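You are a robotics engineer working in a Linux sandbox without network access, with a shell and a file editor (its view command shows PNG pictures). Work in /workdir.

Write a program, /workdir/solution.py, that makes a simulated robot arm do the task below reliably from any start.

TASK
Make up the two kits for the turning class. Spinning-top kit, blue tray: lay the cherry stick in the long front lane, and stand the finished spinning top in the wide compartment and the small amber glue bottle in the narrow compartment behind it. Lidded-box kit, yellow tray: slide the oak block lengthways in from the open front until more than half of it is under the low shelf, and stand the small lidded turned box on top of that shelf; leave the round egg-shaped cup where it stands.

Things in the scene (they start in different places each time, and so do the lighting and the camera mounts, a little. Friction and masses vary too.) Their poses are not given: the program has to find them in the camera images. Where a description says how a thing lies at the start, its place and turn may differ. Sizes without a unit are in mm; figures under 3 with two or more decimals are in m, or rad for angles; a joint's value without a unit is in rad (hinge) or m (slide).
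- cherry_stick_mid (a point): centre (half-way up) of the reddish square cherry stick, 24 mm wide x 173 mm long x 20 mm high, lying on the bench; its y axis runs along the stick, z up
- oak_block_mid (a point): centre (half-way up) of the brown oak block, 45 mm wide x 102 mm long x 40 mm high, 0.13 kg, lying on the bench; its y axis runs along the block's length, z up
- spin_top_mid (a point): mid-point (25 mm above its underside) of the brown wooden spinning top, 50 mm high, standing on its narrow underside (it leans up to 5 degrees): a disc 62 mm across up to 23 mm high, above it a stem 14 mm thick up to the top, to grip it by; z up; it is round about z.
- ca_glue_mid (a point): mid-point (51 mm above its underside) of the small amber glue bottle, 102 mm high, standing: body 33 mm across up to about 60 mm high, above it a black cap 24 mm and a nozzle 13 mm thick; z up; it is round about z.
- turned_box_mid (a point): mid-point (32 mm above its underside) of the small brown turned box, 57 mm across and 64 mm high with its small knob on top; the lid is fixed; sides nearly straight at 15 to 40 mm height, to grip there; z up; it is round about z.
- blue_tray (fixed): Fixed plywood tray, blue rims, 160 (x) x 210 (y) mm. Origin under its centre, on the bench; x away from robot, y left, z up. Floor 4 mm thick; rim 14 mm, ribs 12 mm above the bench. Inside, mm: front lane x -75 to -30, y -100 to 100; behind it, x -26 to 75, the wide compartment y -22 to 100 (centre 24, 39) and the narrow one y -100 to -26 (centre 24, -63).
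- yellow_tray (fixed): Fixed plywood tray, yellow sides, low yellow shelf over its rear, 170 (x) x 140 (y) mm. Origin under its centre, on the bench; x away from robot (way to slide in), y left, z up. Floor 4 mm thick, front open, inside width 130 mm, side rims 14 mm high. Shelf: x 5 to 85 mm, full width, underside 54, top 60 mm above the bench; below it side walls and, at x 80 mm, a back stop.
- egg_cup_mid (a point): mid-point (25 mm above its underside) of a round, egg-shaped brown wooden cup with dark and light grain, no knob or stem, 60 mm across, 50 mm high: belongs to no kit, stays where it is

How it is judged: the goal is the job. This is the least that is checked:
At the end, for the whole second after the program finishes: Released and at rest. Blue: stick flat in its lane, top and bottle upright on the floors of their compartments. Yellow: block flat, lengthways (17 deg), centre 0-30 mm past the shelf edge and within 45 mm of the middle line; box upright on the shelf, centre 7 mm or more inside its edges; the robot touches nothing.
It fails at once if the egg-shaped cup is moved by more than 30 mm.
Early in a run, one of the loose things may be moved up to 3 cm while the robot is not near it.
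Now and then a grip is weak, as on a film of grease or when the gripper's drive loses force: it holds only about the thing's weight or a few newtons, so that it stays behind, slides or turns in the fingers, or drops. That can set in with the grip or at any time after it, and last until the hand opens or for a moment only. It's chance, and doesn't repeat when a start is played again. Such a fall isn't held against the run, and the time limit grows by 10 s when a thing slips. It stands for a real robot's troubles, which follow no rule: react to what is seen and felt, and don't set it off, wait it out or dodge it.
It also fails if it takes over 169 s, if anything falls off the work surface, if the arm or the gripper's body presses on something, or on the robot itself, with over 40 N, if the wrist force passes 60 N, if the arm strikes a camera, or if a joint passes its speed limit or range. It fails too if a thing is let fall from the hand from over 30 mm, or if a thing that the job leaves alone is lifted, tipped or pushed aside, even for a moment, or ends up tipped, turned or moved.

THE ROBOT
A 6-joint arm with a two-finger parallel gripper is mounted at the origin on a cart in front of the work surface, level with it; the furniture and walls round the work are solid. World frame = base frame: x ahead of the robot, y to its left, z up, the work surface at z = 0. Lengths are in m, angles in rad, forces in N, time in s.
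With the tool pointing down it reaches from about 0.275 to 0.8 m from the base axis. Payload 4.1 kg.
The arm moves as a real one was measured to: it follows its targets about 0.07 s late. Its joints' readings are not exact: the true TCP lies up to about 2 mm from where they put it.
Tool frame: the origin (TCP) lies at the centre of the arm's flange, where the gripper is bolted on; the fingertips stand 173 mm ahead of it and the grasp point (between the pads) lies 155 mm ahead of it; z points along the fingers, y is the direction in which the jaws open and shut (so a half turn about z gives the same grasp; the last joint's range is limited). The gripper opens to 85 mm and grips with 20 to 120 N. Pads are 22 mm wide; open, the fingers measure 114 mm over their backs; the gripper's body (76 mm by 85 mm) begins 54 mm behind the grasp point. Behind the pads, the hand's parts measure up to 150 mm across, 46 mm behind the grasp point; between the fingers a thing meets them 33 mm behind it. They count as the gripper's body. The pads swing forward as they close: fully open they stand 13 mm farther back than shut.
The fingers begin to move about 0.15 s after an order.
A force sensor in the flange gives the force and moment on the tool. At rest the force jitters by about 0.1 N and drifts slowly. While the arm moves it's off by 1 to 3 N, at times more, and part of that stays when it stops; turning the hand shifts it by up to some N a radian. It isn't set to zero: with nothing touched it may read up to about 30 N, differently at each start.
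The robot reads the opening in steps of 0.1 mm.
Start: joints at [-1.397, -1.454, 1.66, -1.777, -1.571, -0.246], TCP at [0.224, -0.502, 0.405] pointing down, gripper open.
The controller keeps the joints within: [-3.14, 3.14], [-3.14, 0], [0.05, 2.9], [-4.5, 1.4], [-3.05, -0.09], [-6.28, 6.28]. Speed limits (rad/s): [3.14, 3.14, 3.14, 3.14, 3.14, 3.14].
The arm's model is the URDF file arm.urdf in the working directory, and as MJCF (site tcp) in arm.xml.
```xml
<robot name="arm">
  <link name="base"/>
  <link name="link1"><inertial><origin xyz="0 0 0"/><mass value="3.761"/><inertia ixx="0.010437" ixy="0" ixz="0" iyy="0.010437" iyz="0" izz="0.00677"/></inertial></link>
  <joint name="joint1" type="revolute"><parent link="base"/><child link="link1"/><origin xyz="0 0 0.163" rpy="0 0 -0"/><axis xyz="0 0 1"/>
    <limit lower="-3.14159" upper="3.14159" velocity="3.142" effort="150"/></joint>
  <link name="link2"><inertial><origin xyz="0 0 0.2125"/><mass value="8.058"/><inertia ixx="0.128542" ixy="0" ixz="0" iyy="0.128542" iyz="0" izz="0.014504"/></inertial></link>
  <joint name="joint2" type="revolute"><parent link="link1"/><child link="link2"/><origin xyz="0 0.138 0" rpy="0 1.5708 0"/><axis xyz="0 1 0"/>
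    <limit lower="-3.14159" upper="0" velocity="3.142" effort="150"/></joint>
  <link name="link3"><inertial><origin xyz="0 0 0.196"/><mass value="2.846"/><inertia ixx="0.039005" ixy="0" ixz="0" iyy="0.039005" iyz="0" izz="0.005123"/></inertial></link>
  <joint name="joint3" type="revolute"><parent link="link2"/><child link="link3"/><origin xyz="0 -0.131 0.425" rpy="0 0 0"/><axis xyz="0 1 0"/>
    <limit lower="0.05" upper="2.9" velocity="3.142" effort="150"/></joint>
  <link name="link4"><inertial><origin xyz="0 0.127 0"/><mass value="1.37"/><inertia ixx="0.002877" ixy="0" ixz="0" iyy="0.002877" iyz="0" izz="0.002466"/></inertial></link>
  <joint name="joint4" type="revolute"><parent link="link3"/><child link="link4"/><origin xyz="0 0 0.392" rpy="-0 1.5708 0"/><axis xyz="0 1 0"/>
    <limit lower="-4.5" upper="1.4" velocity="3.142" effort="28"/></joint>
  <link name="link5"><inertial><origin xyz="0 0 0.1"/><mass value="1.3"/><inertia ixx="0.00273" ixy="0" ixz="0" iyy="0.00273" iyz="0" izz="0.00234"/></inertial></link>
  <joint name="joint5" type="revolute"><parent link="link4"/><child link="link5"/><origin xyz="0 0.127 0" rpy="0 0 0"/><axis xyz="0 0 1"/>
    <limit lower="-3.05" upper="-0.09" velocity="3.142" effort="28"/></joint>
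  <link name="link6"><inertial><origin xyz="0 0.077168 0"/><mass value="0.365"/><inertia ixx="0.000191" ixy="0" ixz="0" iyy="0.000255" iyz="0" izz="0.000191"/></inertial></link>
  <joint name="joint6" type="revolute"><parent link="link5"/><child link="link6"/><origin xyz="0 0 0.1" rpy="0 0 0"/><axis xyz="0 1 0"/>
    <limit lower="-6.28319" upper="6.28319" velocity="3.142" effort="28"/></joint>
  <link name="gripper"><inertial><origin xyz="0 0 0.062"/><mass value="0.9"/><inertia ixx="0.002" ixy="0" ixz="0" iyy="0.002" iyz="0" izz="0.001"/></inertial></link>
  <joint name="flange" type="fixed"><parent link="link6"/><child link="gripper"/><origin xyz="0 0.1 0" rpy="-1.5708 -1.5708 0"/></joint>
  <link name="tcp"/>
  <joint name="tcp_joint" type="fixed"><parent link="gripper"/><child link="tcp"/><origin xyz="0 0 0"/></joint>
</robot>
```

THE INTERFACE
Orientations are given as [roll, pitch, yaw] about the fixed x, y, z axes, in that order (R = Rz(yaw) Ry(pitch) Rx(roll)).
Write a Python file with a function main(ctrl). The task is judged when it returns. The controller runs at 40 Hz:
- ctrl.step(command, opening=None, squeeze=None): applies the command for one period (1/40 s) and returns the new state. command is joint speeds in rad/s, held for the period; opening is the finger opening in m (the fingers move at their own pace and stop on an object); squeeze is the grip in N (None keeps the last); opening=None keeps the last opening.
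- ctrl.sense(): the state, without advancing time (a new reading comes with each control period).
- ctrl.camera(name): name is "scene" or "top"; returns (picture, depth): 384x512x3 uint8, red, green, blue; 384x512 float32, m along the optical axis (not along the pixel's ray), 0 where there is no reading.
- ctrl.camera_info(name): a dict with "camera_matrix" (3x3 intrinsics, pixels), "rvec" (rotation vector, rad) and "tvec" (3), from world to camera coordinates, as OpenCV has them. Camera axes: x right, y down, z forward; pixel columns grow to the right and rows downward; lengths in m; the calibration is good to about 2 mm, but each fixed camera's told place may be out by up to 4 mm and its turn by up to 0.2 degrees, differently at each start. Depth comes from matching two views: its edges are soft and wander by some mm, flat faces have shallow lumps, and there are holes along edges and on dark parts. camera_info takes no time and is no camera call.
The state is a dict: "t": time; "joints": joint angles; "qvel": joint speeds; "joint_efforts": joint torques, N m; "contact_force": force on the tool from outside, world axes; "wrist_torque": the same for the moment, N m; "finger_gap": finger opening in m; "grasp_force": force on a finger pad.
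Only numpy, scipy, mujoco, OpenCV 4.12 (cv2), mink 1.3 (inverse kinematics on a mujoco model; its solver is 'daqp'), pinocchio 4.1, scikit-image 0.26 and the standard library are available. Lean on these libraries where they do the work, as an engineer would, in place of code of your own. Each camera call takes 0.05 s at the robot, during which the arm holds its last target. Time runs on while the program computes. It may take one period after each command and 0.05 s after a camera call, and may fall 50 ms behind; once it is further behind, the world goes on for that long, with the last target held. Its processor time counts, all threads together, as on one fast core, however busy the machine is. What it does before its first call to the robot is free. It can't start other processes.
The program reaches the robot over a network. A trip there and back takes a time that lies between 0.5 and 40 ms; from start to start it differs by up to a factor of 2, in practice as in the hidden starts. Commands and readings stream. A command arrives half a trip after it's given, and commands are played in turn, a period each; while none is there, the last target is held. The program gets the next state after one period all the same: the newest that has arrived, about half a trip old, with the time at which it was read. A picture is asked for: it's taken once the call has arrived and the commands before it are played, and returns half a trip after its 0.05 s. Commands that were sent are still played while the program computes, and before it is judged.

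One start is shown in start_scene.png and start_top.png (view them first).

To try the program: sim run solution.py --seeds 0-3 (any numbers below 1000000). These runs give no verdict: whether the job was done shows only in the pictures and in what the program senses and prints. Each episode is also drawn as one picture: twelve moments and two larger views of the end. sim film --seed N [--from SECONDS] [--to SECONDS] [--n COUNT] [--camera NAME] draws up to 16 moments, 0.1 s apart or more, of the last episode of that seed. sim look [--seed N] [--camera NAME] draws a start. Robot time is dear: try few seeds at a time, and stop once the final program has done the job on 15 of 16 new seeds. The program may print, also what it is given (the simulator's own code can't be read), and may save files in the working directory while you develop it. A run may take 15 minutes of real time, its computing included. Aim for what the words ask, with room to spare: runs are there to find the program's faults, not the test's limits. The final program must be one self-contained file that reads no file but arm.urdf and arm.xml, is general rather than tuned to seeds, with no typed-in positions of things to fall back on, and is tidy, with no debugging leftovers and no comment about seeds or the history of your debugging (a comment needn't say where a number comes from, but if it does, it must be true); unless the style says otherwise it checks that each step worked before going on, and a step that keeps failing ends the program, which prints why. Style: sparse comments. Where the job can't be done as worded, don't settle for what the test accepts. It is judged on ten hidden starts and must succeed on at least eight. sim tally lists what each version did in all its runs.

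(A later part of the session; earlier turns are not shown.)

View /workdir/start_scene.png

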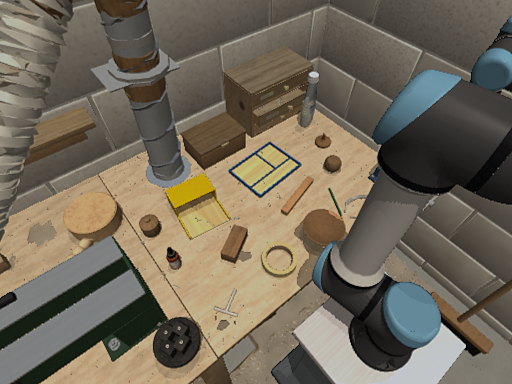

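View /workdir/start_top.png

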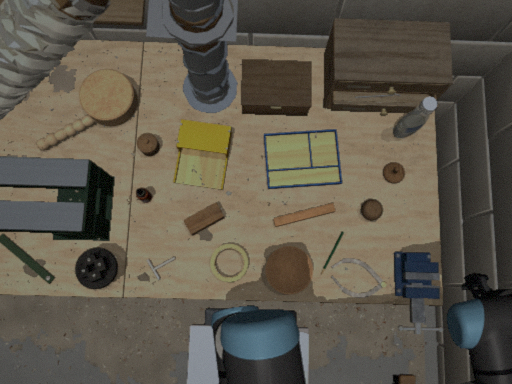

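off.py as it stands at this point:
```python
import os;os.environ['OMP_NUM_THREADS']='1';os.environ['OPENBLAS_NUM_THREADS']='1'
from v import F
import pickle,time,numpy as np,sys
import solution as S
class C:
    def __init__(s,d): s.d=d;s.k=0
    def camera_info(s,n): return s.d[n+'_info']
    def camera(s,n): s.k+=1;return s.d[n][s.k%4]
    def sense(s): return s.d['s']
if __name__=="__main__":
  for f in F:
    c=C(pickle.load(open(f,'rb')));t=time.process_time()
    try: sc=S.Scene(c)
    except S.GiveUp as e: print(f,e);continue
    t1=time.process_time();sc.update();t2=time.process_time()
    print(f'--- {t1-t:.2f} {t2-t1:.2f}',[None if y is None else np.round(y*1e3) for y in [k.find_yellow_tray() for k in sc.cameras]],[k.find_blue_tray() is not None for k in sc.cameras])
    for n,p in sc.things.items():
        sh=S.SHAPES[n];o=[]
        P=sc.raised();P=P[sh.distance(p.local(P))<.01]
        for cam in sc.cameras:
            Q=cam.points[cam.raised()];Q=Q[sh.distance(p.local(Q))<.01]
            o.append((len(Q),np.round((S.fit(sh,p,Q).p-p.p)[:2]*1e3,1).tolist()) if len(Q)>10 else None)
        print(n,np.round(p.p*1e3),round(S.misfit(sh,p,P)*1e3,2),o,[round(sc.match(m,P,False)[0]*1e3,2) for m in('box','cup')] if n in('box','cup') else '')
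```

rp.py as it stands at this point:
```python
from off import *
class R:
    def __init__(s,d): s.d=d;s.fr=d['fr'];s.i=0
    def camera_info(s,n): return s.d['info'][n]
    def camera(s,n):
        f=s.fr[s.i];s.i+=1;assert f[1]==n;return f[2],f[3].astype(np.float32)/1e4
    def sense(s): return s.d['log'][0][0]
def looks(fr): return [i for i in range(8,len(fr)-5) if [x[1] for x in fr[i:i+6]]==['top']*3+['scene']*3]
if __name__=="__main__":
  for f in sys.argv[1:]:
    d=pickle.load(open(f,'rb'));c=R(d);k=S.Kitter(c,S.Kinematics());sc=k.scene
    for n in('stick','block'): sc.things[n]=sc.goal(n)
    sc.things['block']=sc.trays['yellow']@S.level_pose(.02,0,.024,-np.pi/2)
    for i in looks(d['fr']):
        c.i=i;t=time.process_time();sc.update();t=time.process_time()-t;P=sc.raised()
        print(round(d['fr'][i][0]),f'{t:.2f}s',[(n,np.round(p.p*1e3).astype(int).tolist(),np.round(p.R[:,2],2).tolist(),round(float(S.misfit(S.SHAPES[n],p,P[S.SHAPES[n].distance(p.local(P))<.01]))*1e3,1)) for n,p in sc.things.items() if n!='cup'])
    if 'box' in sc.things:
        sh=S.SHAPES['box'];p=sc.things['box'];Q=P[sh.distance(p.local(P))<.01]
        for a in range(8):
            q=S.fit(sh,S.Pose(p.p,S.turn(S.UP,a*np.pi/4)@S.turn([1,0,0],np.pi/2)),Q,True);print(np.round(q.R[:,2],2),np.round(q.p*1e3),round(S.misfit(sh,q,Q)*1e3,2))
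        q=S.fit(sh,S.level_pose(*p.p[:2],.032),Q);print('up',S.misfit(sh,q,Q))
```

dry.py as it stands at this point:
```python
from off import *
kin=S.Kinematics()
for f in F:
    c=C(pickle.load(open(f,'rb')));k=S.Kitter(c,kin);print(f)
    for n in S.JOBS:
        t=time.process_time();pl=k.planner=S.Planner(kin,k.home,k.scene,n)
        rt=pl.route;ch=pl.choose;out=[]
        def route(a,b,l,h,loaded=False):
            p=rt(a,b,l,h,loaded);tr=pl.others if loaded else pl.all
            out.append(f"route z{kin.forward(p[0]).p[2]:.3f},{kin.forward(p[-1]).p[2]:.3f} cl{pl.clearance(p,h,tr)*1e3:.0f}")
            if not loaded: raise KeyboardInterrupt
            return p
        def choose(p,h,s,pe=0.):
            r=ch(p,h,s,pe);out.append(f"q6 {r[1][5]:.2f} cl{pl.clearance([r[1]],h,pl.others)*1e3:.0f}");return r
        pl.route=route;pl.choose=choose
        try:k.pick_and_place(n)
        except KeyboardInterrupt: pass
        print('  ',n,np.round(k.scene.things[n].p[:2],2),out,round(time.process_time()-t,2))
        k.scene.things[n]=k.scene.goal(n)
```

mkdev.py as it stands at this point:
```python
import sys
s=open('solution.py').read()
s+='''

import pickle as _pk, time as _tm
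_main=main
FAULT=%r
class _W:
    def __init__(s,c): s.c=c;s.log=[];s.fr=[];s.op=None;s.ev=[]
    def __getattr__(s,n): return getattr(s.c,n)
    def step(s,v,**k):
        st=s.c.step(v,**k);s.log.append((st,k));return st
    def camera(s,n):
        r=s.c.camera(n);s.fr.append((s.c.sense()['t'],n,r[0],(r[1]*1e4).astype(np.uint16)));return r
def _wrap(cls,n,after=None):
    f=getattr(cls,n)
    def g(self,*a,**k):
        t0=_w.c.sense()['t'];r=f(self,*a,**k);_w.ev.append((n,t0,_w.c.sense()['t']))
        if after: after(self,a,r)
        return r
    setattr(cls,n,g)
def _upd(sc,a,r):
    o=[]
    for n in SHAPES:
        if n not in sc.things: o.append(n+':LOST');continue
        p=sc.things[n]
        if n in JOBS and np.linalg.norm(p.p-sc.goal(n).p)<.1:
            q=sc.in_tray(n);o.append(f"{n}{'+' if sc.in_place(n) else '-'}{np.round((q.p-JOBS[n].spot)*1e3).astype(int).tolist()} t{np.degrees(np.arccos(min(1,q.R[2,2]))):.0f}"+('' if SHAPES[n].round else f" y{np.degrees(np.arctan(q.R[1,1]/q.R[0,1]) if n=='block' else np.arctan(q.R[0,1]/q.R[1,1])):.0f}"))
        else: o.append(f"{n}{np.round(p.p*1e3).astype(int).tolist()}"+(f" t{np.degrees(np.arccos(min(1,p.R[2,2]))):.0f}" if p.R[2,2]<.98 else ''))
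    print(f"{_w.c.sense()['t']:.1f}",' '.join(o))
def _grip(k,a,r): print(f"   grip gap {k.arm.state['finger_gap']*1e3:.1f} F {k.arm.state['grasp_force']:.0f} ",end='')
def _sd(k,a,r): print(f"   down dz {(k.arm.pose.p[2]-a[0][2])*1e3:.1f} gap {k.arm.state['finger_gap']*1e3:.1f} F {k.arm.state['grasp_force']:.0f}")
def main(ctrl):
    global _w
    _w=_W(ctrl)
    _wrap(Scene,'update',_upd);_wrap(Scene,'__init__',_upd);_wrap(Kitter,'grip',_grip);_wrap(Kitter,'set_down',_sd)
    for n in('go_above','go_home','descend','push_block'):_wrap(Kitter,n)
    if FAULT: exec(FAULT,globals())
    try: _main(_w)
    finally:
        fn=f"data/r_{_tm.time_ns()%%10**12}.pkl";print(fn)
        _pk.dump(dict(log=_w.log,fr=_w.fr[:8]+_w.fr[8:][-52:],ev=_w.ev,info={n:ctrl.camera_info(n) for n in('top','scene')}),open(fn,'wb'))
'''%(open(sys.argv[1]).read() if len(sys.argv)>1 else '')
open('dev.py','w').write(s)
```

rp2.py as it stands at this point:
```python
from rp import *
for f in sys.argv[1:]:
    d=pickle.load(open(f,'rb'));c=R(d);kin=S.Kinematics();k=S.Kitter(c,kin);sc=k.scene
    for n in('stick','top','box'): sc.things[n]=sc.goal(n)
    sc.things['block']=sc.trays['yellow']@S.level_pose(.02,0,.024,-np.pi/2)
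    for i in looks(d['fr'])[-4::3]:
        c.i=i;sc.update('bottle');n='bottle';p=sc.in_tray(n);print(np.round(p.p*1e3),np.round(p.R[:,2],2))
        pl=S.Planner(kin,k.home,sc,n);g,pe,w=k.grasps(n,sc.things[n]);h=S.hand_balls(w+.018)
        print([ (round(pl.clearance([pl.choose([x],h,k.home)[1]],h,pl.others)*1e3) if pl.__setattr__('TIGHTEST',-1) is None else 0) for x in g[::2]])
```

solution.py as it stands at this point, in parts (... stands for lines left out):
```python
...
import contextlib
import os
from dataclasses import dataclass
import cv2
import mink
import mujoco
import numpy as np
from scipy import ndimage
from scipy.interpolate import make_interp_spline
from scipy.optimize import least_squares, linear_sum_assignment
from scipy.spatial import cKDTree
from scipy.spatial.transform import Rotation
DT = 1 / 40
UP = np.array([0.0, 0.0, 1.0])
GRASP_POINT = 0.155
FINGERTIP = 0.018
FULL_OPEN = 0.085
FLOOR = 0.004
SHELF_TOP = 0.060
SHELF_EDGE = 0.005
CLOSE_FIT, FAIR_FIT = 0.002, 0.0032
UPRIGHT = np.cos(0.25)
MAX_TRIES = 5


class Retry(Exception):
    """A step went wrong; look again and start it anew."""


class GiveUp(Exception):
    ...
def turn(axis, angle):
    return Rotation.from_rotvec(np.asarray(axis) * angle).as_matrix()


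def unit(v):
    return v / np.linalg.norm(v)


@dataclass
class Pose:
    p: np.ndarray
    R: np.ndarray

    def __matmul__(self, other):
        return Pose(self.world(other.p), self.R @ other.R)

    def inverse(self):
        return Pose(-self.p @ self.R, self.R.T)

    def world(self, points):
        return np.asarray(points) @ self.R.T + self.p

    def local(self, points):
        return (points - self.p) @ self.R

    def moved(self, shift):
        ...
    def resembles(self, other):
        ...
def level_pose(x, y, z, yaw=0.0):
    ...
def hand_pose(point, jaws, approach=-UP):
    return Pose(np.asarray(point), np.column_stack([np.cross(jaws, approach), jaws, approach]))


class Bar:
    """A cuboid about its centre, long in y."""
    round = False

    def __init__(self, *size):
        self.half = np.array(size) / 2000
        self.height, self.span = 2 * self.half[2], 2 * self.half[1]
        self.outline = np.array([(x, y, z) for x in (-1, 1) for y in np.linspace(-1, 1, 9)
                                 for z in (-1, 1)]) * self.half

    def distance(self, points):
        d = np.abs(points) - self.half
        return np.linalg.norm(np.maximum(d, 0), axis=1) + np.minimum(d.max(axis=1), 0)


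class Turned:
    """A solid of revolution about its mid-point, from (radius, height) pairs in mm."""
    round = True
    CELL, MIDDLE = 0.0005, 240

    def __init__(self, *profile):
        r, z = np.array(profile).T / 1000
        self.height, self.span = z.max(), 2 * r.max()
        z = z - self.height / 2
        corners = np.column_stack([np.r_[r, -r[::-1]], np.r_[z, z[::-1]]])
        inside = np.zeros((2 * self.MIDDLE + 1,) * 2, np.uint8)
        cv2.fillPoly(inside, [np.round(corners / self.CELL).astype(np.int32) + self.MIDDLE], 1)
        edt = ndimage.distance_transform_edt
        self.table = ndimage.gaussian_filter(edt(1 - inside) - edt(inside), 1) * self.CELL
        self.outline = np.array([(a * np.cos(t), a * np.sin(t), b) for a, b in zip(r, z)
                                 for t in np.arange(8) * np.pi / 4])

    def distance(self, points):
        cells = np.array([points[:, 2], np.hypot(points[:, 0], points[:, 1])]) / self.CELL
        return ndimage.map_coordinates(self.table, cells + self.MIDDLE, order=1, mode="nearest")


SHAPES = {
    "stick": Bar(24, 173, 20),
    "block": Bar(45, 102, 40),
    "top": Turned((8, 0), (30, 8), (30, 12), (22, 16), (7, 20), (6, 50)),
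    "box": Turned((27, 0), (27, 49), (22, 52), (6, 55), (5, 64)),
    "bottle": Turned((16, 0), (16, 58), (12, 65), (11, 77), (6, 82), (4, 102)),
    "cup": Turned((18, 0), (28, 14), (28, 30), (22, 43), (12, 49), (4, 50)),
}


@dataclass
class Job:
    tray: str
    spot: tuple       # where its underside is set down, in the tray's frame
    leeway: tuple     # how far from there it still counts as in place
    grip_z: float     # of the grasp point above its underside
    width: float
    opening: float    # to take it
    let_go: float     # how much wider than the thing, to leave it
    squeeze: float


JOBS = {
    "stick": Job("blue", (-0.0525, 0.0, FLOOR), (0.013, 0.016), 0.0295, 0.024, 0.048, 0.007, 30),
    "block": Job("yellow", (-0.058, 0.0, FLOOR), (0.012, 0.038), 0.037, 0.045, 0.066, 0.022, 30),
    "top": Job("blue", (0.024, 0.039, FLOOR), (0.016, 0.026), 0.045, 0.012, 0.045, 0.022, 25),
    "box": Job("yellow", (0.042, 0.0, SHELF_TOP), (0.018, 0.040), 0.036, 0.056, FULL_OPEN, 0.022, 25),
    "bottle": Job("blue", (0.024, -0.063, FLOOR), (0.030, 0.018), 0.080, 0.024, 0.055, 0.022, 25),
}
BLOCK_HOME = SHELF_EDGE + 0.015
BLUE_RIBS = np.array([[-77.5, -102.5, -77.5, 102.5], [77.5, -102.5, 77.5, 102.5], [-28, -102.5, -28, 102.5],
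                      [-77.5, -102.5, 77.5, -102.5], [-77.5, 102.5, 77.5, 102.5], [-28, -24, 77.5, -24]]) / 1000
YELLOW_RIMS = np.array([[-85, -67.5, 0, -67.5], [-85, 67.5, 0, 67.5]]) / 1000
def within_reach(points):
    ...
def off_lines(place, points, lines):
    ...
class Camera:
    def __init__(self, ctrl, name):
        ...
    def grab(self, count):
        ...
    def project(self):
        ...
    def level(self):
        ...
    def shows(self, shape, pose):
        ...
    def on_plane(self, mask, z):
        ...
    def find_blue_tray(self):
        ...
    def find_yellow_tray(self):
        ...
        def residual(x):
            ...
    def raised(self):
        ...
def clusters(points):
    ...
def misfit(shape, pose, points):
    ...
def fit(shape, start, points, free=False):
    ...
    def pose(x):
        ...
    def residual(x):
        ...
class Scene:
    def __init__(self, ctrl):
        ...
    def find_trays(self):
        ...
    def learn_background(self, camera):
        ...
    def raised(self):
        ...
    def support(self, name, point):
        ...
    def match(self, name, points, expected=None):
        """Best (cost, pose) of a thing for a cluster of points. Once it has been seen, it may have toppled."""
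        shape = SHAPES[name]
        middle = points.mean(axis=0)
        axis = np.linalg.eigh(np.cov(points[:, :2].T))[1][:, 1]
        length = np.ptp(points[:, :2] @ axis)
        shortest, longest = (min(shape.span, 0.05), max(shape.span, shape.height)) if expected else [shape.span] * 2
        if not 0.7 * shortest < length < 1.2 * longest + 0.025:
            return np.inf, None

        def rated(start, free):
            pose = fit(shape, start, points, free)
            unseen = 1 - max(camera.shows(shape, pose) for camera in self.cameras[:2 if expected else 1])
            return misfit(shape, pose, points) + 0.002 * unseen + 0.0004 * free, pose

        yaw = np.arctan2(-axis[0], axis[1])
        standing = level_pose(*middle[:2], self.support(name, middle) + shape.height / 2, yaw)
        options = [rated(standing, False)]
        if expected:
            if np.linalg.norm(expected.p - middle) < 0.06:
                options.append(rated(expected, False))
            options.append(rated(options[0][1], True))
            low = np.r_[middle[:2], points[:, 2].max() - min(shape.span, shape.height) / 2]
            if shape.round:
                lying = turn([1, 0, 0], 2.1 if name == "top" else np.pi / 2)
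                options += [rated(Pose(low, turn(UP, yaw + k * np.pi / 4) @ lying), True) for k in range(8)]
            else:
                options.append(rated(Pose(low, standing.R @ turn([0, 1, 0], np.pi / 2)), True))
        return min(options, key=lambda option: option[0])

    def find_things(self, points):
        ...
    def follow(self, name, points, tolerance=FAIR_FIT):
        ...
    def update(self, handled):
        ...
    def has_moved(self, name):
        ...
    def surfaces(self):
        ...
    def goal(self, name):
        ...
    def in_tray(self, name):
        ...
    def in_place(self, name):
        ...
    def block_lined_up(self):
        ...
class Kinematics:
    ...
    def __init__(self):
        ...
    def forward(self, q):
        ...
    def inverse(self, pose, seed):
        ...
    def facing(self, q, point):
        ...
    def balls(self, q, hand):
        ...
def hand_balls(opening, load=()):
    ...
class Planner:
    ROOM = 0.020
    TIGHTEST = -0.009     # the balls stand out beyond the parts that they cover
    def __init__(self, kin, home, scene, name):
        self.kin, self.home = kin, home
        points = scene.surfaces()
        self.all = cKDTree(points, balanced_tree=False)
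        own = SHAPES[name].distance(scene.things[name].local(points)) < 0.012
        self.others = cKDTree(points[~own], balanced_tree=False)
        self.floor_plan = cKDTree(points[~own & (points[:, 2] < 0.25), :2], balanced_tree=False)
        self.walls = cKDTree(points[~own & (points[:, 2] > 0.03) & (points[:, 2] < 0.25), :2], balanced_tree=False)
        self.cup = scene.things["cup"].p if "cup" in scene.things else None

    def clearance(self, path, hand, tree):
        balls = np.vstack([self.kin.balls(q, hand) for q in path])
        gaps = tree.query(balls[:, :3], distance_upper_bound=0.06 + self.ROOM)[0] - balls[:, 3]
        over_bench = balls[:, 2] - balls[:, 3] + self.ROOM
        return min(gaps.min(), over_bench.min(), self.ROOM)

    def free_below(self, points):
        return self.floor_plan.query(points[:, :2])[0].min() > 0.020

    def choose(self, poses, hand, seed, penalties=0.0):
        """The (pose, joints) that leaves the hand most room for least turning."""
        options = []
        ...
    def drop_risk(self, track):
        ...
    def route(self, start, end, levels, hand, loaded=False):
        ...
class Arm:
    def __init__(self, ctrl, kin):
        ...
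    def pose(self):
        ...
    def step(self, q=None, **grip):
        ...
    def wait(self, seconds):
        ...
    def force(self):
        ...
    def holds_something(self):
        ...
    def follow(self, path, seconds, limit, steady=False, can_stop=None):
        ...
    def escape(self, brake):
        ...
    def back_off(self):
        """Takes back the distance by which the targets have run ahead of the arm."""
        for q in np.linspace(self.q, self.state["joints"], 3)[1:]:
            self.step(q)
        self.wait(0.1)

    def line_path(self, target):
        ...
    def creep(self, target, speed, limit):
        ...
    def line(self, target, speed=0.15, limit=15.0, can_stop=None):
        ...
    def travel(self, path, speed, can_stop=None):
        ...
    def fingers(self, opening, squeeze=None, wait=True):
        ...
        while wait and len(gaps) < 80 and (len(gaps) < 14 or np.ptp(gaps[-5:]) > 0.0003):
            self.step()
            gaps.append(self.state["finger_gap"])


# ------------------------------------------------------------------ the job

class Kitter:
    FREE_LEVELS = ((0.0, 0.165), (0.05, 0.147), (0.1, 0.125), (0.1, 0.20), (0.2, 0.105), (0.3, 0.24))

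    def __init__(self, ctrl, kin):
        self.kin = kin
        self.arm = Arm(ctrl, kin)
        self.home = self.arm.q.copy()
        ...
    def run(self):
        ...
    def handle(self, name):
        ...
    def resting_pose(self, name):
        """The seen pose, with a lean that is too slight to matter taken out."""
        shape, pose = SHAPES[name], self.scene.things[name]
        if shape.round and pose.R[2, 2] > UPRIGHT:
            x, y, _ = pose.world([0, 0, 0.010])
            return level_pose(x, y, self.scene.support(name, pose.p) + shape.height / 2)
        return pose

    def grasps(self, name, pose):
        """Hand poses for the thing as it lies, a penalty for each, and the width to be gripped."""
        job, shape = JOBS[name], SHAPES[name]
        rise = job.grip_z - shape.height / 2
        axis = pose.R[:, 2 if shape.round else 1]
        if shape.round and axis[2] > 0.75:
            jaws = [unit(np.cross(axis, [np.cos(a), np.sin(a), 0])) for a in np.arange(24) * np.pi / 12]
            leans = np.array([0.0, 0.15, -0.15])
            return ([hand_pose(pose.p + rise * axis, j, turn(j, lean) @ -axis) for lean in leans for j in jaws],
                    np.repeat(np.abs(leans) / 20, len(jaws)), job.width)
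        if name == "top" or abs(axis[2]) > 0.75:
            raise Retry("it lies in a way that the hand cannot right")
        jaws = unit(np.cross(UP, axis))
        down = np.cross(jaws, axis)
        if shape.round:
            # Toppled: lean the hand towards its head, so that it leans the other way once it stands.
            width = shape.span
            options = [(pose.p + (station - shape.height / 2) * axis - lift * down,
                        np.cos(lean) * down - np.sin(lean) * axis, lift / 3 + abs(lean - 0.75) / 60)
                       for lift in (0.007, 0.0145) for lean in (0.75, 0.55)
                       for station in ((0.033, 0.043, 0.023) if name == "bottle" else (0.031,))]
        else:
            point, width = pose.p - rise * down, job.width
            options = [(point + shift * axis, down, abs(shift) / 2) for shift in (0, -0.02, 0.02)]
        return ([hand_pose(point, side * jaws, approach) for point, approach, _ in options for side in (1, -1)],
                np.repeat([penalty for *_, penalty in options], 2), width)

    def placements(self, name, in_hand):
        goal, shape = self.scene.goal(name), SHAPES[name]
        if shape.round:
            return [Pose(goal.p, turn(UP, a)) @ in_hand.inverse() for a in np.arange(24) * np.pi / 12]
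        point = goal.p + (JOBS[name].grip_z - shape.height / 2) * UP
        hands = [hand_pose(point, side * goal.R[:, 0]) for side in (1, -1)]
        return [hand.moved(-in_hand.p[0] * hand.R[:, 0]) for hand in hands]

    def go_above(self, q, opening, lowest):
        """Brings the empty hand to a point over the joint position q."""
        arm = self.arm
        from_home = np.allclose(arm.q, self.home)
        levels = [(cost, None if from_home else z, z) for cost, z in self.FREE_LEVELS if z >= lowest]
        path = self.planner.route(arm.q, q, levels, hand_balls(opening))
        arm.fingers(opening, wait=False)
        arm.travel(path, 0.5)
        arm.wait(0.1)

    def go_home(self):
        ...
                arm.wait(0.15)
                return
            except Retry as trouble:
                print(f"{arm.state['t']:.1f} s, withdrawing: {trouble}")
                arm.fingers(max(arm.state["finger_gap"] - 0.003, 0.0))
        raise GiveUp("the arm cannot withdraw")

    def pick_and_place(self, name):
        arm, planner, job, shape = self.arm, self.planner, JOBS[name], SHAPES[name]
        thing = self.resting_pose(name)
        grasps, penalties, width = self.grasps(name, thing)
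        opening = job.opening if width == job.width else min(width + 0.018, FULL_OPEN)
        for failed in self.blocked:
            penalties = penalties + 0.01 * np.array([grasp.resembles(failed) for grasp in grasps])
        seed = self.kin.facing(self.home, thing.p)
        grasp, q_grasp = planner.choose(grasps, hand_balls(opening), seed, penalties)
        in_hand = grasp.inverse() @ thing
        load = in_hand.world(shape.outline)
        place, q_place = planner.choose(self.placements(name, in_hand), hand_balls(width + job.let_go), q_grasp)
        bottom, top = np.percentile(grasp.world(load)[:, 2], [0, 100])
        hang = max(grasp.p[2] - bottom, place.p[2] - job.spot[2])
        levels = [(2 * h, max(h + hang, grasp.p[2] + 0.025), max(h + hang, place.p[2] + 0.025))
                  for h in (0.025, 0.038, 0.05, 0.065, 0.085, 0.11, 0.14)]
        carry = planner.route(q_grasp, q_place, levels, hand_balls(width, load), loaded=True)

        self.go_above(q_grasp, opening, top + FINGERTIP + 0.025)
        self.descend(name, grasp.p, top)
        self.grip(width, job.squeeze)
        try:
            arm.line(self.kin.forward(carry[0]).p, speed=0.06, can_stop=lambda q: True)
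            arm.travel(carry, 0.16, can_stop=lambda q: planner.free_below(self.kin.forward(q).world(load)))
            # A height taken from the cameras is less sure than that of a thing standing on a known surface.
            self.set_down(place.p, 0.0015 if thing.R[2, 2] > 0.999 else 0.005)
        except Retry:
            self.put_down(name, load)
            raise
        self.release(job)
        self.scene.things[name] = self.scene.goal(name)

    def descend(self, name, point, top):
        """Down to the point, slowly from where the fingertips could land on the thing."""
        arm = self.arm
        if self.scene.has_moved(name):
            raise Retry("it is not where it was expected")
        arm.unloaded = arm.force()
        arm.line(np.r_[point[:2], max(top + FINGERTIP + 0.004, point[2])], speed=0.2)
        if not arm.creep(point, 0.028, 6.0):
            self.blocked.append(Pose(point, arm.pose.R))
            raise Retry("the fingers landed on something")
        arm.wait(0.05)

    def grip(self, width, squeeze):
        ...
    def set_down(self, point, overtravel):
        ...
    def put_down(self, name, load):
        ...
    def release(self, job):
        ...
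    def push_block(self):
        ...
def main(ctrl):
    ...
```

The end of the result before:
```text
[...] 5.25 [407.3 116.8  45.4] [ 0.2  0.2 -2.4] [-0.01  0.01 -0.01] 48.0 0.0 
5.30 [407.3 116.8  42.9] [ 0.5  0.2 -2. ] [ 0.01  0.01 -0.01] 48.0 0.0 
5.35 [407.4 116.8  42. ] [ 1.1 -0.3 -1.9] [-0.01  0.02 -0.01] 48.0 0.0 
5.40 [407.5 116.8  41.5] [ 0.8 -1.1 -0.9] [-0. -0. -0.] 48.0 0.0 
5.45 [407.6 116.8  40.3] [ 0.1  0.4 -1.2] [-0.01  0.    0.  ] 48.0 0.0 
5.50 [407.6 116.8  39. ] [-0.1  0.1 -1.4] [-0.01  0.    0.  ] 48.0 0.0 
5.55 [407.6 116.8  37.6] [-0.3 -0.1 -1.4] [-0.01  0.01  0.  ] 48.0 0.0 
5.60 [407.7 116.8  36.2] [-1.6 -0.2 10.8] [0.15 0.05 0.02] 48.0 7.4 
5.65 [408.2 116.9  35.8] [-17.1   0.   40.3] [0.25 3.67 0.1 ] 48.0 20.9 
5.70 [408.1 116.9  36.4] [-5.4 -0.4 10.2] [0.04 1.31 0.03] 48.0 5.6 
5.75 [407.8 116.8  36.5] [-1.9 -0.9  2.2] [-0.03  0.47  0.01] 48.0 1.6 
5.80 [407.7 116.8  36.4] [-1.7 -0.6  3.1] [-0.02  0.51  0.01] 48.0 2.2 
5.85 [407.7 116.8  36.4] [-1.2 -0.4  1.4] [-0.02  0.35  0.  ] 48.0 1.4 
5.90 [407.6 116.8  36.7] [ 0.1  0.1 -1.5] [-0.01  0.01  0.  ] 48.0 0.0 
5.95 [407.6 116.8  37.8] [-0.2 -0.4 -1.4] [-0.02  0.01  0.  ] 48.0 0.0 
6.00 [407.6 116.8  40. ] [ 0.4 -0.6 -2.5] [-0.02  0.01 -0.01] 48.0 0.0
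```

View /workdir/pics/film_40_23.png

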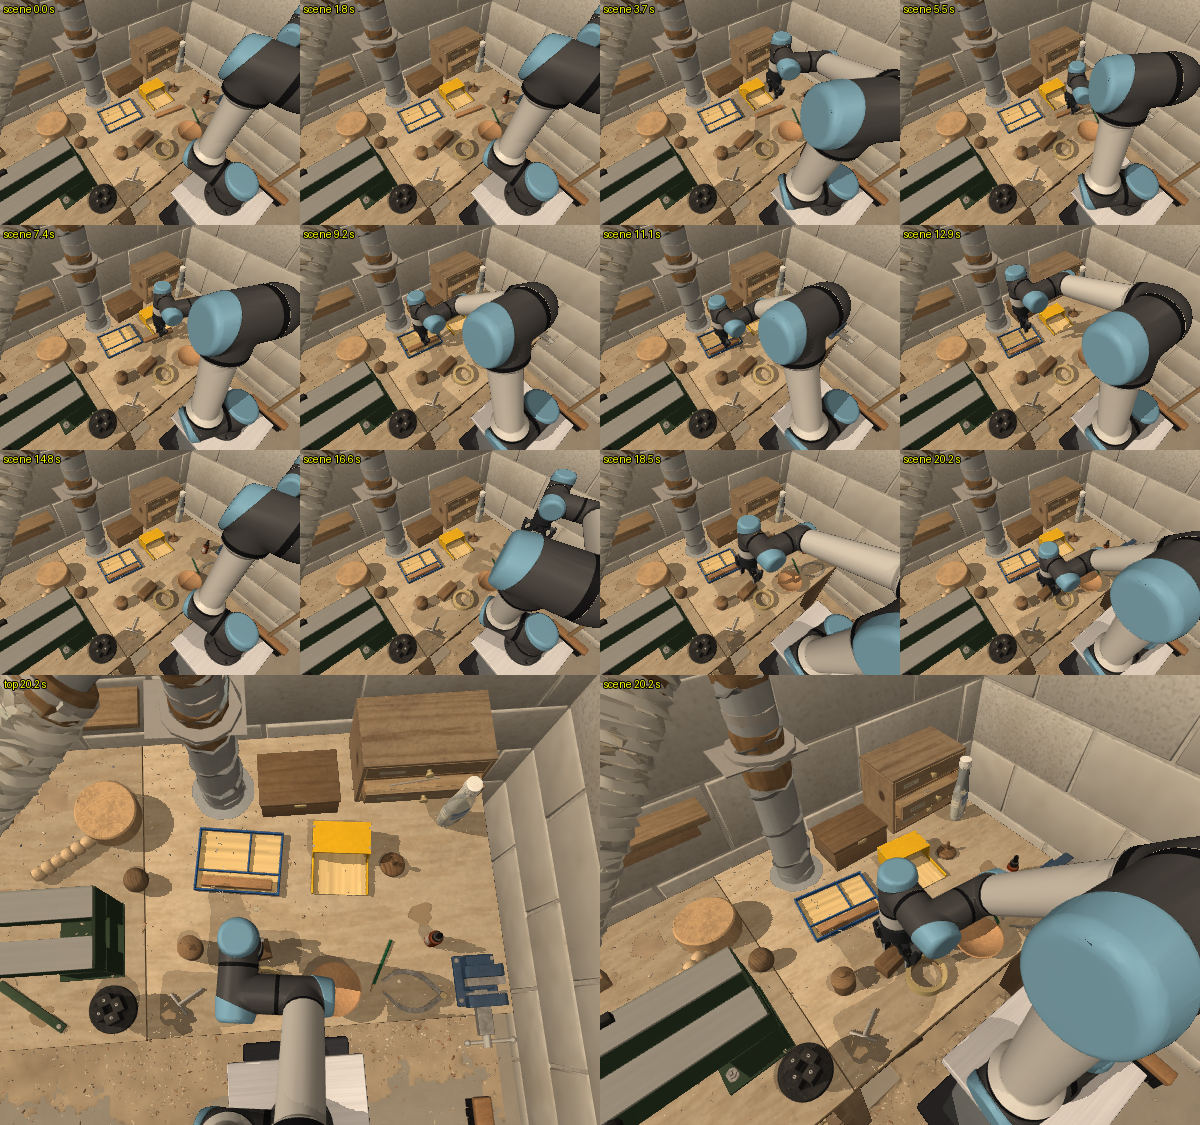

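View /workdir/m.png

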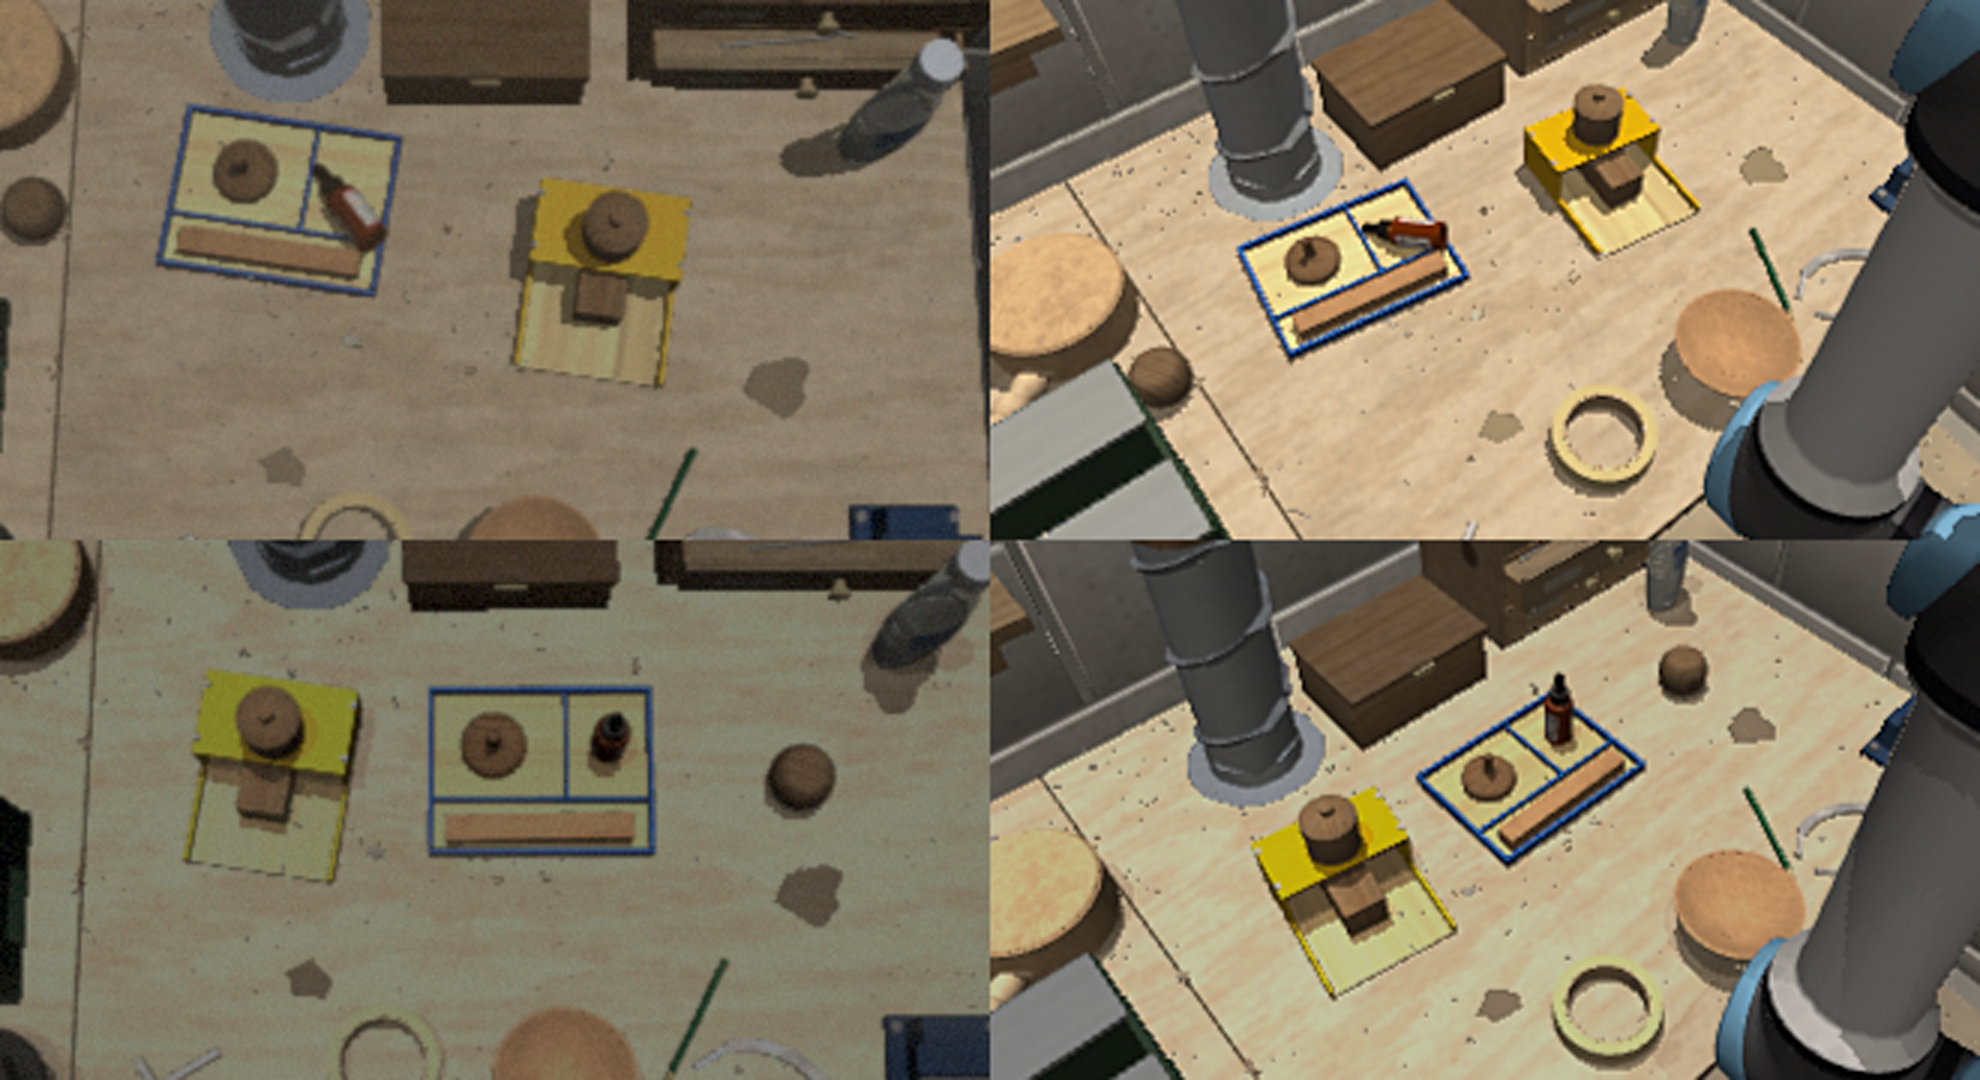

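```bash
cd /workdir; cat > v7.py <<'E'
from off import *
R=[];Z=[]
sh=S.SHAPES['bottle']
for f in F:
    sc=S.Scene(C(pickle.load(open(f,'rb'))));p=sc.things['bottle'];P=sc.raised();P=P[sh.distance(p.local(P))<.01]
    L=p.local(P);R.append(np.c_[np.hypot(L[:,0],L[:,1]),P[:,2]]);q=S.fit(sh,p,P,True);Z.append((round((q.p[2]-p.p[2])*1e3,1),round(S.misfit(sh,p,P)*1e3,2)))
R=np.vstack(R)*1e3;print(np.array(Z).T)
for z in range(8,104,6):
    k=(R[:,1]>z)&(R[:,1]<z+6);print(z+3,k.sum(),np.percentile(R[k,0],[25,50,75]).round(1))
E
python3 v7.py
```

```text
[[-2.7  -2.3  -4.7  -5.9  -2.9  -3.2  -3.7  -3.5  -4.5  -2.4  -3.2  -2.9 ]
 [ 0.99  1.23  1.24  2.47  1.68  1.39  1.85  1.31  1.35  1.28  1.16  1.55]]
11 183 [16.2 16.8 17.9]
17 136 [15.9 17.  17.9]
23 138 [16.4 17.1 18.1]
29 133 [16.2 17.2 17.9]
35 117 [16.4 17.  17.7]
41 134 [16.4 17.  17.9]
47 161 [16.  16.9 17.6]
53 221 [15.1 16.3 17.1]
59 342 [13.3 14.2 15.4]
65 262 [11.4 12.2 13. ]
71 225 [10.  11.  11.8]
77 291 [7.4 8.7 9.8]
83 109 [5.7 6.4 7.3]
89 79 [4.7 5.7 6.2]
95 68 [3.1 4.1 5.2]
101 8 [2.6 3.7 4.2]
```

```bash
cd /workdir; python3 - <<'E'
s=open('solution.py').read()
def rep(a,b):
    global s
    assert s.count(a)==1,(s.count(a),a)
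    s=s.replace(a,b)
def between(a,b,new):
    global s
    i=s.index(a);j=s.index(b,i);s=s[:i]+new+s[j:]
rep("Turned((16, 0), (16, 58), (12, 65), (11, 77), (6, 82), (4, 102))","Turned((16.5, 0), (16.5, 53), (12, 62), (10.5, 73), (6, 80), (4, 95), (1, 102))")
rep("MAX_TRIES = 5","MAX_TRIES = 6")
rep('''        return min(options, key=lambda option: option[0])
''','''        cost, pose = min(options, key=lambda option: option[0])
        if name in ("box", "bottle") and pose.R[2, 2] > np.cos(0.12):
            pose = options[0][1]
        return cost, pose
''')
rep("local(points)) < 0.012\n","local(points)) < 0.008\n")
rep('''    def free_below(''','''    def open_spot(self):
        """The place in the middle of the arm's reach that is farthest from everything."""
        radius, bearing = np.mgrid[0.42:0.6:0.02, -0.7:0.7:0.04].reshape(2, -1)
        spots = radius[:, None] * np.column_stack([np.cos(bearing), np.sin(bearing)])
        return spots[self.floor_plan.query(spots)[0].argmax()]

    def free_below(''')
rep('''        for q in np.linspace(self.q, self.state["joints"], 3)[1:]:''','''        steps = min(1 + int(np.abs(self.q - self.state["joints"]).max() / 0.01), 4)
        for q in np.linspace(self.q, self.state["joints"], steps + 1)[1:]:''')
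rep("arm.creep(point, 0.028, 6.0)","arm.creep(point, 0.018, 5.0)")
between("    def grasps(","    def go_above",'''    def grasps(self, name, pose, leans):
        """Hand poses for the thing as it lies, a penalty for each, and the width to be gripped.

        leans: for a toppled thing, how far the hand may lean towards its head.
        """
        job, shape = JOBS[name], SHAPES[name]
        rise = job.grip_z - shape.height / 2
        axis = pose.R[:, 2 if shape.round else 1]
        if shape.round and axis[2] > STANDING:
            jaws = [unit(np.cross(axis, [np.cos(a), np.sin(a), 0])) for a in np.arange(24) * np.pi / 12]
            tilts = np.array([0.0, 0.15, -0.15])
            return ([hand_pose(pose.p + rise * axis, j, turn(j, tilt) @ -axis) for tilt in tilts for j in jaws],
                    np.repeat(np.abs(tilts) / 20, len(jaws)), job.width)
        if name == "top" or abs(axis[2]) > STANDING:
            raise Retry("it lies in a way that the hand cannot right")
        jaws = unit(np.cross(UP, axis))
        down = np.cross(jaws, axis)
        if shape.round:
            width, stations = shape.span, (0.033, 0.043, 0.023) if name == "bottle" else (0.031,)
            options = [(pose.p + (station - shape.height / 2) * axis - lift * down,
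                        np.cos(lean) * down - np.sin(lean) * axis, lift / 3 + (leans[0] - lean) / 60)
                       for lift in (0.007, 0.013) for lean in leans for station in stations]
        else:
            width, lifts = job.width, (0, 0.012) if name == "block" else (0,)
            options = [(pose.p - (rise + lift) * down + shift * axis, down, abs(shift) / 3 + lift / 3)
                       for lift in lifts for shift in (0, -0.02, 0.02)]
        return ([hand_pose(point, side * jaws, approach) for point, approach, _ in options for side in (1, -1)],
                np.repeat([penalty for *_, penalty in options], 2), width)

    def placements(self, name, in_hand):
        """Hand poses that put the held thing at its goal."""
        goal = self.scene.goal(name)
        if SHAPES[name].round:
            return [Pose(goal.p, turn(UP, a)) @ in_hand.inverse() for a in np.arange(24) * np.pi / 12]
        hands = [hand_pose(goal.p, side * goal.R[:, 0]) for side in (1, -1)]
        return [hand.moved(-hand.R @ in_hand.p) for hand in hands]

    def parkings(self, name, in_hand):
        """Hand poses that lay a toppled thing in the open, crosswise to the arm."""
        spot = self.planner.open_spot()
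        point = np.r_[spot, SHAPES[name].span / 2 + in_hand.p[2]]
        return [hand_pose(point, side * unit(np.r_[spot, 0])) for side in (1, -1)]

    def plan(self, name, leans, destinations):
        planner, job, shape = self.planner, JOBS[name], SHAPES[name]
        thing = self.resting_pose(name)
        grasps, penalties, width = self.grasps(name, thing, leans)
        for failed in self.blocked:
            penalties = penalties + 0.01 * np.array([grasp.resembles(failed) for grasp in grasps])
        opening = job.opening if width == job.width else min(width + 0.018, FULL_OPEN)
        grasp, q_grasp = planner.choose(grasps, hand_balls(opening), self.kin.facing(self.home, thing.p), penalties)
        in_hand = grasp.inverse() @ thing
        place, q_place = planner.choose(destinations(name, in_hand), hand_balls(width + job.let_go), q_grasp)
        load = in_hand.world(shape.outline)
        hang = max(pose.p[2] - pose.world(load)[:, 2].min() for pose in (grasp, place))
        levels = [(2 * h, max(h + hang, grasp.p[2] + 0.025), max(h + hang, place.p[2] + 0.025))
                  for h in (0.025, 0.038, 0.05, 0.065, 0.085, 0.11, 0.14)]
        carry = planner.route(q_grasp, q_place, levels, hand_balls(width, load), loaded=True)
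        return Move(thing, grasp, q_grasp, opening, width, carry, place)

''')
between("    def pick_and_place(","    def descend(",'''    def pick_and_place(self, name):
        arm, job, shape = self.arm, JOBS[name], SHAPES[name]
        try:
            move = self.plan(name, (0.75, 0.55), self.placements)
        except Retry:
            # With no room to lean the hand over a toppled thing, first bring it into the open.
            if not shape.round or self.scene.things[name].R[2, 2] > STANDING:
                raise
            move = self.plan(name, (0.0,), self.parkings)
        in_hand = move.grasp.inverse() @ move.thing
        load = in_hand.world(shape.outline)
        top = move.grasp.world(load)[:, 2].max()

        self.go_above(move.q_grasp, move.opening, top + FINGERTIP + 0.025)
        self.descend(name, move.grasp.p, top)
        self.grip(move.width, job.squeeze)
        try:
            arm.line(self.kin.forward(move.carry[0]).p, speed=0.06, can_stop=lambda q: True)
            arm.travel(move.carry, 0.16, can_stop=lambda q: self.planner.free_below(self.kin.forward(q).world(load)))
            # A height taken from the cameras is less sure than that of a thing standing on a known surface.
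            self.set_down(move.place.p, 0.0015 if move.thing.R[2, 2] > 0.9999 else 0.005)
        except Retry:
            self.put_down(name, load)
            raise
        self.release(job)
        self.scene.things[name] = move.place @ in_hand

''')
rep('''class Kitter:''','''@dataclass
class Move:
    thing: Pose
    grasp: Pose
    q_grasp: np.ndarray
    opening: float
    width: float
    carry: np.ndarray
    place: Pose


class Kitter:''')
rep("UPRIGHT = np.cos(0.25)\n","UPRIGHT, STANDING = np.cos(0.25), np.cos(0.7)\n")
open('solution.py','w').write(s)

s=open('mkdev.py').read()
s=s.replace("st=s.c.step(v,**k);s.log.append((st,k));return st","""st=s.c.step(v,**k);s.log.append((st,k))
        if np.linalg.norm(st['contact_force']-s.log[0][0]['contact_force'])>28 and st['t']>s.hot+2: s.hot=st['t'];print(f"HOT {st['t']:.2f}",np.round(st['contact_force']-s.log[0][0]['contact_force']),np.round(st['finger_gap']*1e3))
        return st""").replace("s.op=None;","s.hot=0;")
s=s.replace("    for n in('go_above'","    _wrap(Kitter,'plan',lambda k,a,m:print(f'   plan z{m.grasp.p[2]*1e3:.0f} tilt{np.degrees(np.arccos(min(1,-m.grasp.R[2,2]))):.0f} cl{k.planner.clearance([m.q_grasp],hand_balls(m.opening),k.planner.others)*1e3:.0f}',end=''))\n    for n in('go_above'")
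open('mkdev.py','w').write(s)
E
python3 v7.py | head -2; sed -i "s/k.grasps(n,sc.things\[n\])/k.grasps(n,sc.things[n],(.75,.55))/" rp2.py
cat > rp3.py <<'E'
from rp import *
for f in sys.argv[1:]:
    d=pickle.load(open(f,'rb'));c=R(d);kin=S.Kinematics();k=S.Kitter(c,kin);sc=k.scene
    for n in('stick','top','box','bottle'): sc.things[n]=sc.goal(n)
    sc.things['block']=sc.trays['yellow']@S.level_pose(.02,0,.024,-np.pi/2)
    for i in looks(d['fr'])[-3:]:
        c.i=i;sc.update('bottle');n='bottle';p=sc.in_tray(n);print(np.round(p.p*1e3),np.round(p.R[:,2],2),sc.in_place(n))
        k.planner=S.Planner(kin,k.home,sc,n)
        for a in (((.75,.55),k.placements),((0.,),k.parkings)):
            try: m=k.plan(n,*a);print('  ',m.grasp.p.round(3),m.place.p.round(3))
            except S.Retry as e: print('  ',e)
E
python3 rp3.py data/r_252036986203.pkl data/r_347848541223.pkl; python3 dry.py | grep block | cut -c1-120; python3 mkdev.py f2.py;  sim run dev.py --seeds 21,23 2>&1 | cut -c1-200
```

```text
[[ 0.9   1.3  -0.9  -3.4   1.    0.   -1.4   0.2  -0.7   0.5   0.6   0.4 ]
 [ 0.88  1.24  0.83  2.16  1.38  0.98  1.57  1.03  1.06  1.11  0.85  1.32]]
[  6. -62.  20.] [ 0.73  0.67 -0.15] False
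   the hand has no room there
   [0.63  0.068 0.035] [0.448 0.222 0.029]
[  6. -62.  20.] [ 0.75  0.64 -0.15] False
   the hand has no room there
   [0.629 0.069 0.035] [0.456 0.249 0.029]
[  6. -63.  20.] [ 0.72  0.67 -0.15] False
   the hand has no room there
   [0.637 0.074 0.034] [0.448 0.222 0.03 ]
[ 23. -62.  55.] [0. 0. 1.] True
   [ 0.607 -0.141  0.084] [ 0.608 -0.141  0.084]
   [ 0.607 -0.141  0.084] [ 0.402 -0.263  0.046]
[ 23. -64.  55.] [0. 0. 1.] True
   [ 0.607 -0.142  0.084] [ 0.608 -0.141  0.084]
   [ 0.607 -0.142  0.084] [ 0.418 -0.274  0.046]
[ 22. -63.  55.] [0. 0. 1.] True
   [ 0.606 -0.141  0.084] [ 0.608 -0.141  0.084]
   [ 0.606 -0.141  0.084] [ 0.439 -0.314  0.046]
   block [0.48 0.13] ['q6 1.37 cl20', 'q6 0.07 cl14', 'route z0.075,0.075 cl20', 'route z0.250,0.165 cl20'] 0.1
   block [ 0.41 -0.1 ] ['q6 0.94 cl5', 'q6 0.21 cl16', 'route z0.122,0.122 cl20', 'route z0.250,0.165 cl20'] 0.27
   block [ 0.44 -0.18] ['q6 0.36 cl20', 'q6 -0.60 cl20', 'route z0.075,0.075 cl20', 'route z0.250,0.165 cl20'] 0.08
   block [0.46 0.07] ['q6 0.82 cl20', 'q6 -0.21 cl15', 'route z0.075,0.075 cl20', 'route z0.250,0.165 cl20'] 0.15
   block [0.43 0.06] ['q6 1.07 cl20', 'q6 -0.33 cl20', 'route z0.099,0.099 cl18', 'route z0.250,0.165 cl20'] 0.2
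   block [ 0.44 -0.1 ] ['q6 1.02 cl20', 'q6 0.19 cl15', 'route z0.122,0.122 cl20', 'route z0.250,0.165 cl20'] 0.23
   block [0.47 0.08] ['q6 1.48 cl20', 'q6 2.70 cl17', 'route z0.122,0.122 cl20', 'route z0.250,0.165 cl20'] 0.2
   block [ 0.43 -0.17] ['q6 0.33 cl20', 'q6 -0.07 cl20', 'route z0.122,0.122 cl20', 'route z0.250,0.165 cl20'] 0.22
   block [0.45 0.06] ['q6 1.61 cl20', 'q6 2.51 cl18', 'route z0.122,0.122 cl20', 'route z0.250,0.165 cl20'] 0.2
   block [ 0.42 -0.14] ['q6 0.85 cl19', 'q6 -0.42 cl17', 'route z0.075,0.075 cl20', 'route z0.250,0.165 cl20'] 0.09
   block [0.47 0.05] ['q6 1.47 cl20', 'q6 2.97 cl15', 'route z0.075,0.075 cl20', 'route z0.250,0.165 cl20'] 0.09
   block [0.42 0.02] ['q6 1.24 cl20', 'q6 2.75 cl19', 'route z0.122,0.122 cl20', 'route z0.250,0.165 cl20'] 0.21
seed 21: ran (95.48 s, 2.73 s of it while the program computed)
  peaks (forces smoothed over 0.04 s; joint_speed as a share of its limit): {'wrist_N': 10.36, 'joint_speed': 0.56}
  printed:
    1.2 stick[492, 85, 10] block[418, -104, 20] top[460, -394, 24] box[490, 298, 32] bottle[605, -388, 51] cup[628, 370, 25]
       plan z29 tilt0 cl20   grip gap 23.0 F 31    down dz 0.3 gap 23.0 F 31
    14.7 stick+[0, 1, 10] t0 y0 block[418, -104, 20] top[460, -394, 24] box[512, 297, 32] bottle[605, -388, 51] cup[628, 370, 25]
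       plan z37 tilt0 cl8   grip gap 44.4 F 31    down dz 0.4 gap 44.4 F 31
    35.0 stick+[0, 2, 10] t0 y0 block+[77, -4, 20] t0 y-2 top[461, -394, 25] box[512, 297, 32] bottle[605, -388, 51] cup[628, 370, 25]
       plan z45 tilt0 cl20   grip gap 10.9 F 24    down dz 0.2 gap 10.9 F 25
    51.3 stick+[0, -1, 10] t0 y-0 block+[77, -4, 20] t0 y-0 top+[-2, -2, 24] t3 box[512, 297, 32] bottle[606, -388, 51] cup[629, 370, 25]
       plan z36 tilt0 cl20   grip gap 55.5 F 26    down dz 0.4 gap 55.4 F 27
    68.5 stick+[-1, 1, 10] t0 y0 block+[76, -4, 20] t0 y0 top+[-2, -2, 24] t2 box+[-1, -2, 32] t0 bottle[605, -388, 51] cup[628, 370, 25]
       plan z80 tilt0 cl20   grip gap 24.1 F 22 INJECT bottle 77.5
    78.6 s, bottle: it slipped in the fingers
    81.3 stick+[-1, 2, 10] t0 y0 block+[76, -3, 20] t0 y0 top+[-2, -2, 24] t4 box+[0, -2, 32] t0 bottle[583, -8, 51] cup[628, 370, 25]
       plan z80 tilt0 cl20   grip gap 23.9 F 21 INJECT bottle 88.4
    91.0 s, bottle: it slipped in the fingers
    94.1 stick+[0, 1, 10] t0 y0 block+[76, -4, 20] t0 y0 top+[-1, -1, 24] t4 box+[-1, -2, 32] t0 bottle+[-1, 6, 51] t0 cup[628, 371, 25]
    Both kits are made up.
    data/r_706404018858.pkl
seed 23: ran (96.52 s, 2.52 s of it while the program computed)
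  peaks (forces smoothed over 0.04 s; joint_speed as a share of its limit): {'wrist_N': 10.41, 'joint_speed': 0.59}
  printed:
    1.2 stick[472, -130, 10] block[409, 97, 20] top[593, -279, 24] box[418, 227, 32] bottle[397, -350, 51] cup[593, 354, 25]
       plan z30 tilt0 cl20   grip gap 23.0 F 31    down dz 0.3 gap 23.0 F 31
    15.2 stick+[-4, -2, 10] t0 y-0 block[397, 90, 20] top[594, -280, 24] box[418, 227, 32] bottle[398, -349, 51] cup[593, 354, 25]
       plan z49 tilt0 cl7   grip gap 44.1 F 30    down dz 0.4 gap 44.0 F 31
    37.9 stick+[-4, 0, 10] t0 y0 block+[74, -3, 20] t0 y-2 top[595, -279, 24] box[419, 227, 32] bottle[398, -349, 51] cup[593, 355, 25]
       plan z45 tilt0 cl20   grip gap 10.9 F 24    down dz -0.0 gap 10.9 F 24
    53.8 stick+[-4, 1, 10] t0 y-0 block+[74, -3, 20] t0 y-2 top+[-4, 0, 24] t7 box[418, 226, 32] bottle[398, -350, 51] cup[593, 354, 25]
       plan z36 tilt0 cl20   grip gap 55.5 F 25    down dz 0.6 gap 55.4 F 27
    71.0 stick+[-4, -2, 10] t0 y-0 block+[73, -3, 20] t0 y-2 top+[-6, -2, 24] t7 box+[-5, 0, 32] t0 bottle[398, -349, 51] cup[593, 354, 25]
       plan z80 tilt0 cl20   grip gap 24.2 F 21 INJECT bottle 78.8
    79.9 s, bottle: it slipped in the fingers
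    82.7 stick+[-4, -2, 10] t0 y0 block+[74, -3, 20] t0 y-0 top+[-5, -2, 24] t7 box+[-5, 0, 32] t0 bottle-[-41, -68, 47] t0 cup[593, 354, 25]
       plan z80 tilt0 cl20   grip gap 24.1 F 22 INJECT bottle 89.5
    92.1 s, bottle: it slipped in the fingers
    95.2 stick+[-4, -2, 10] t0 y-0 block+[74, -3, 20] t0 y-1 top+[-5, -2, 23] t6 box+[-6, -1, 32] t0 bottle+[-11, -7, 51] t0 cup[593, 354, 25]
    Both kits are made up.
    data/r_712246371304.pkl
seed 21 drawn, picture: /workdir/pics/film_42_21.png
seed 23 drawn, picture: /workdir/pics/film_42_23.png
2 run
```

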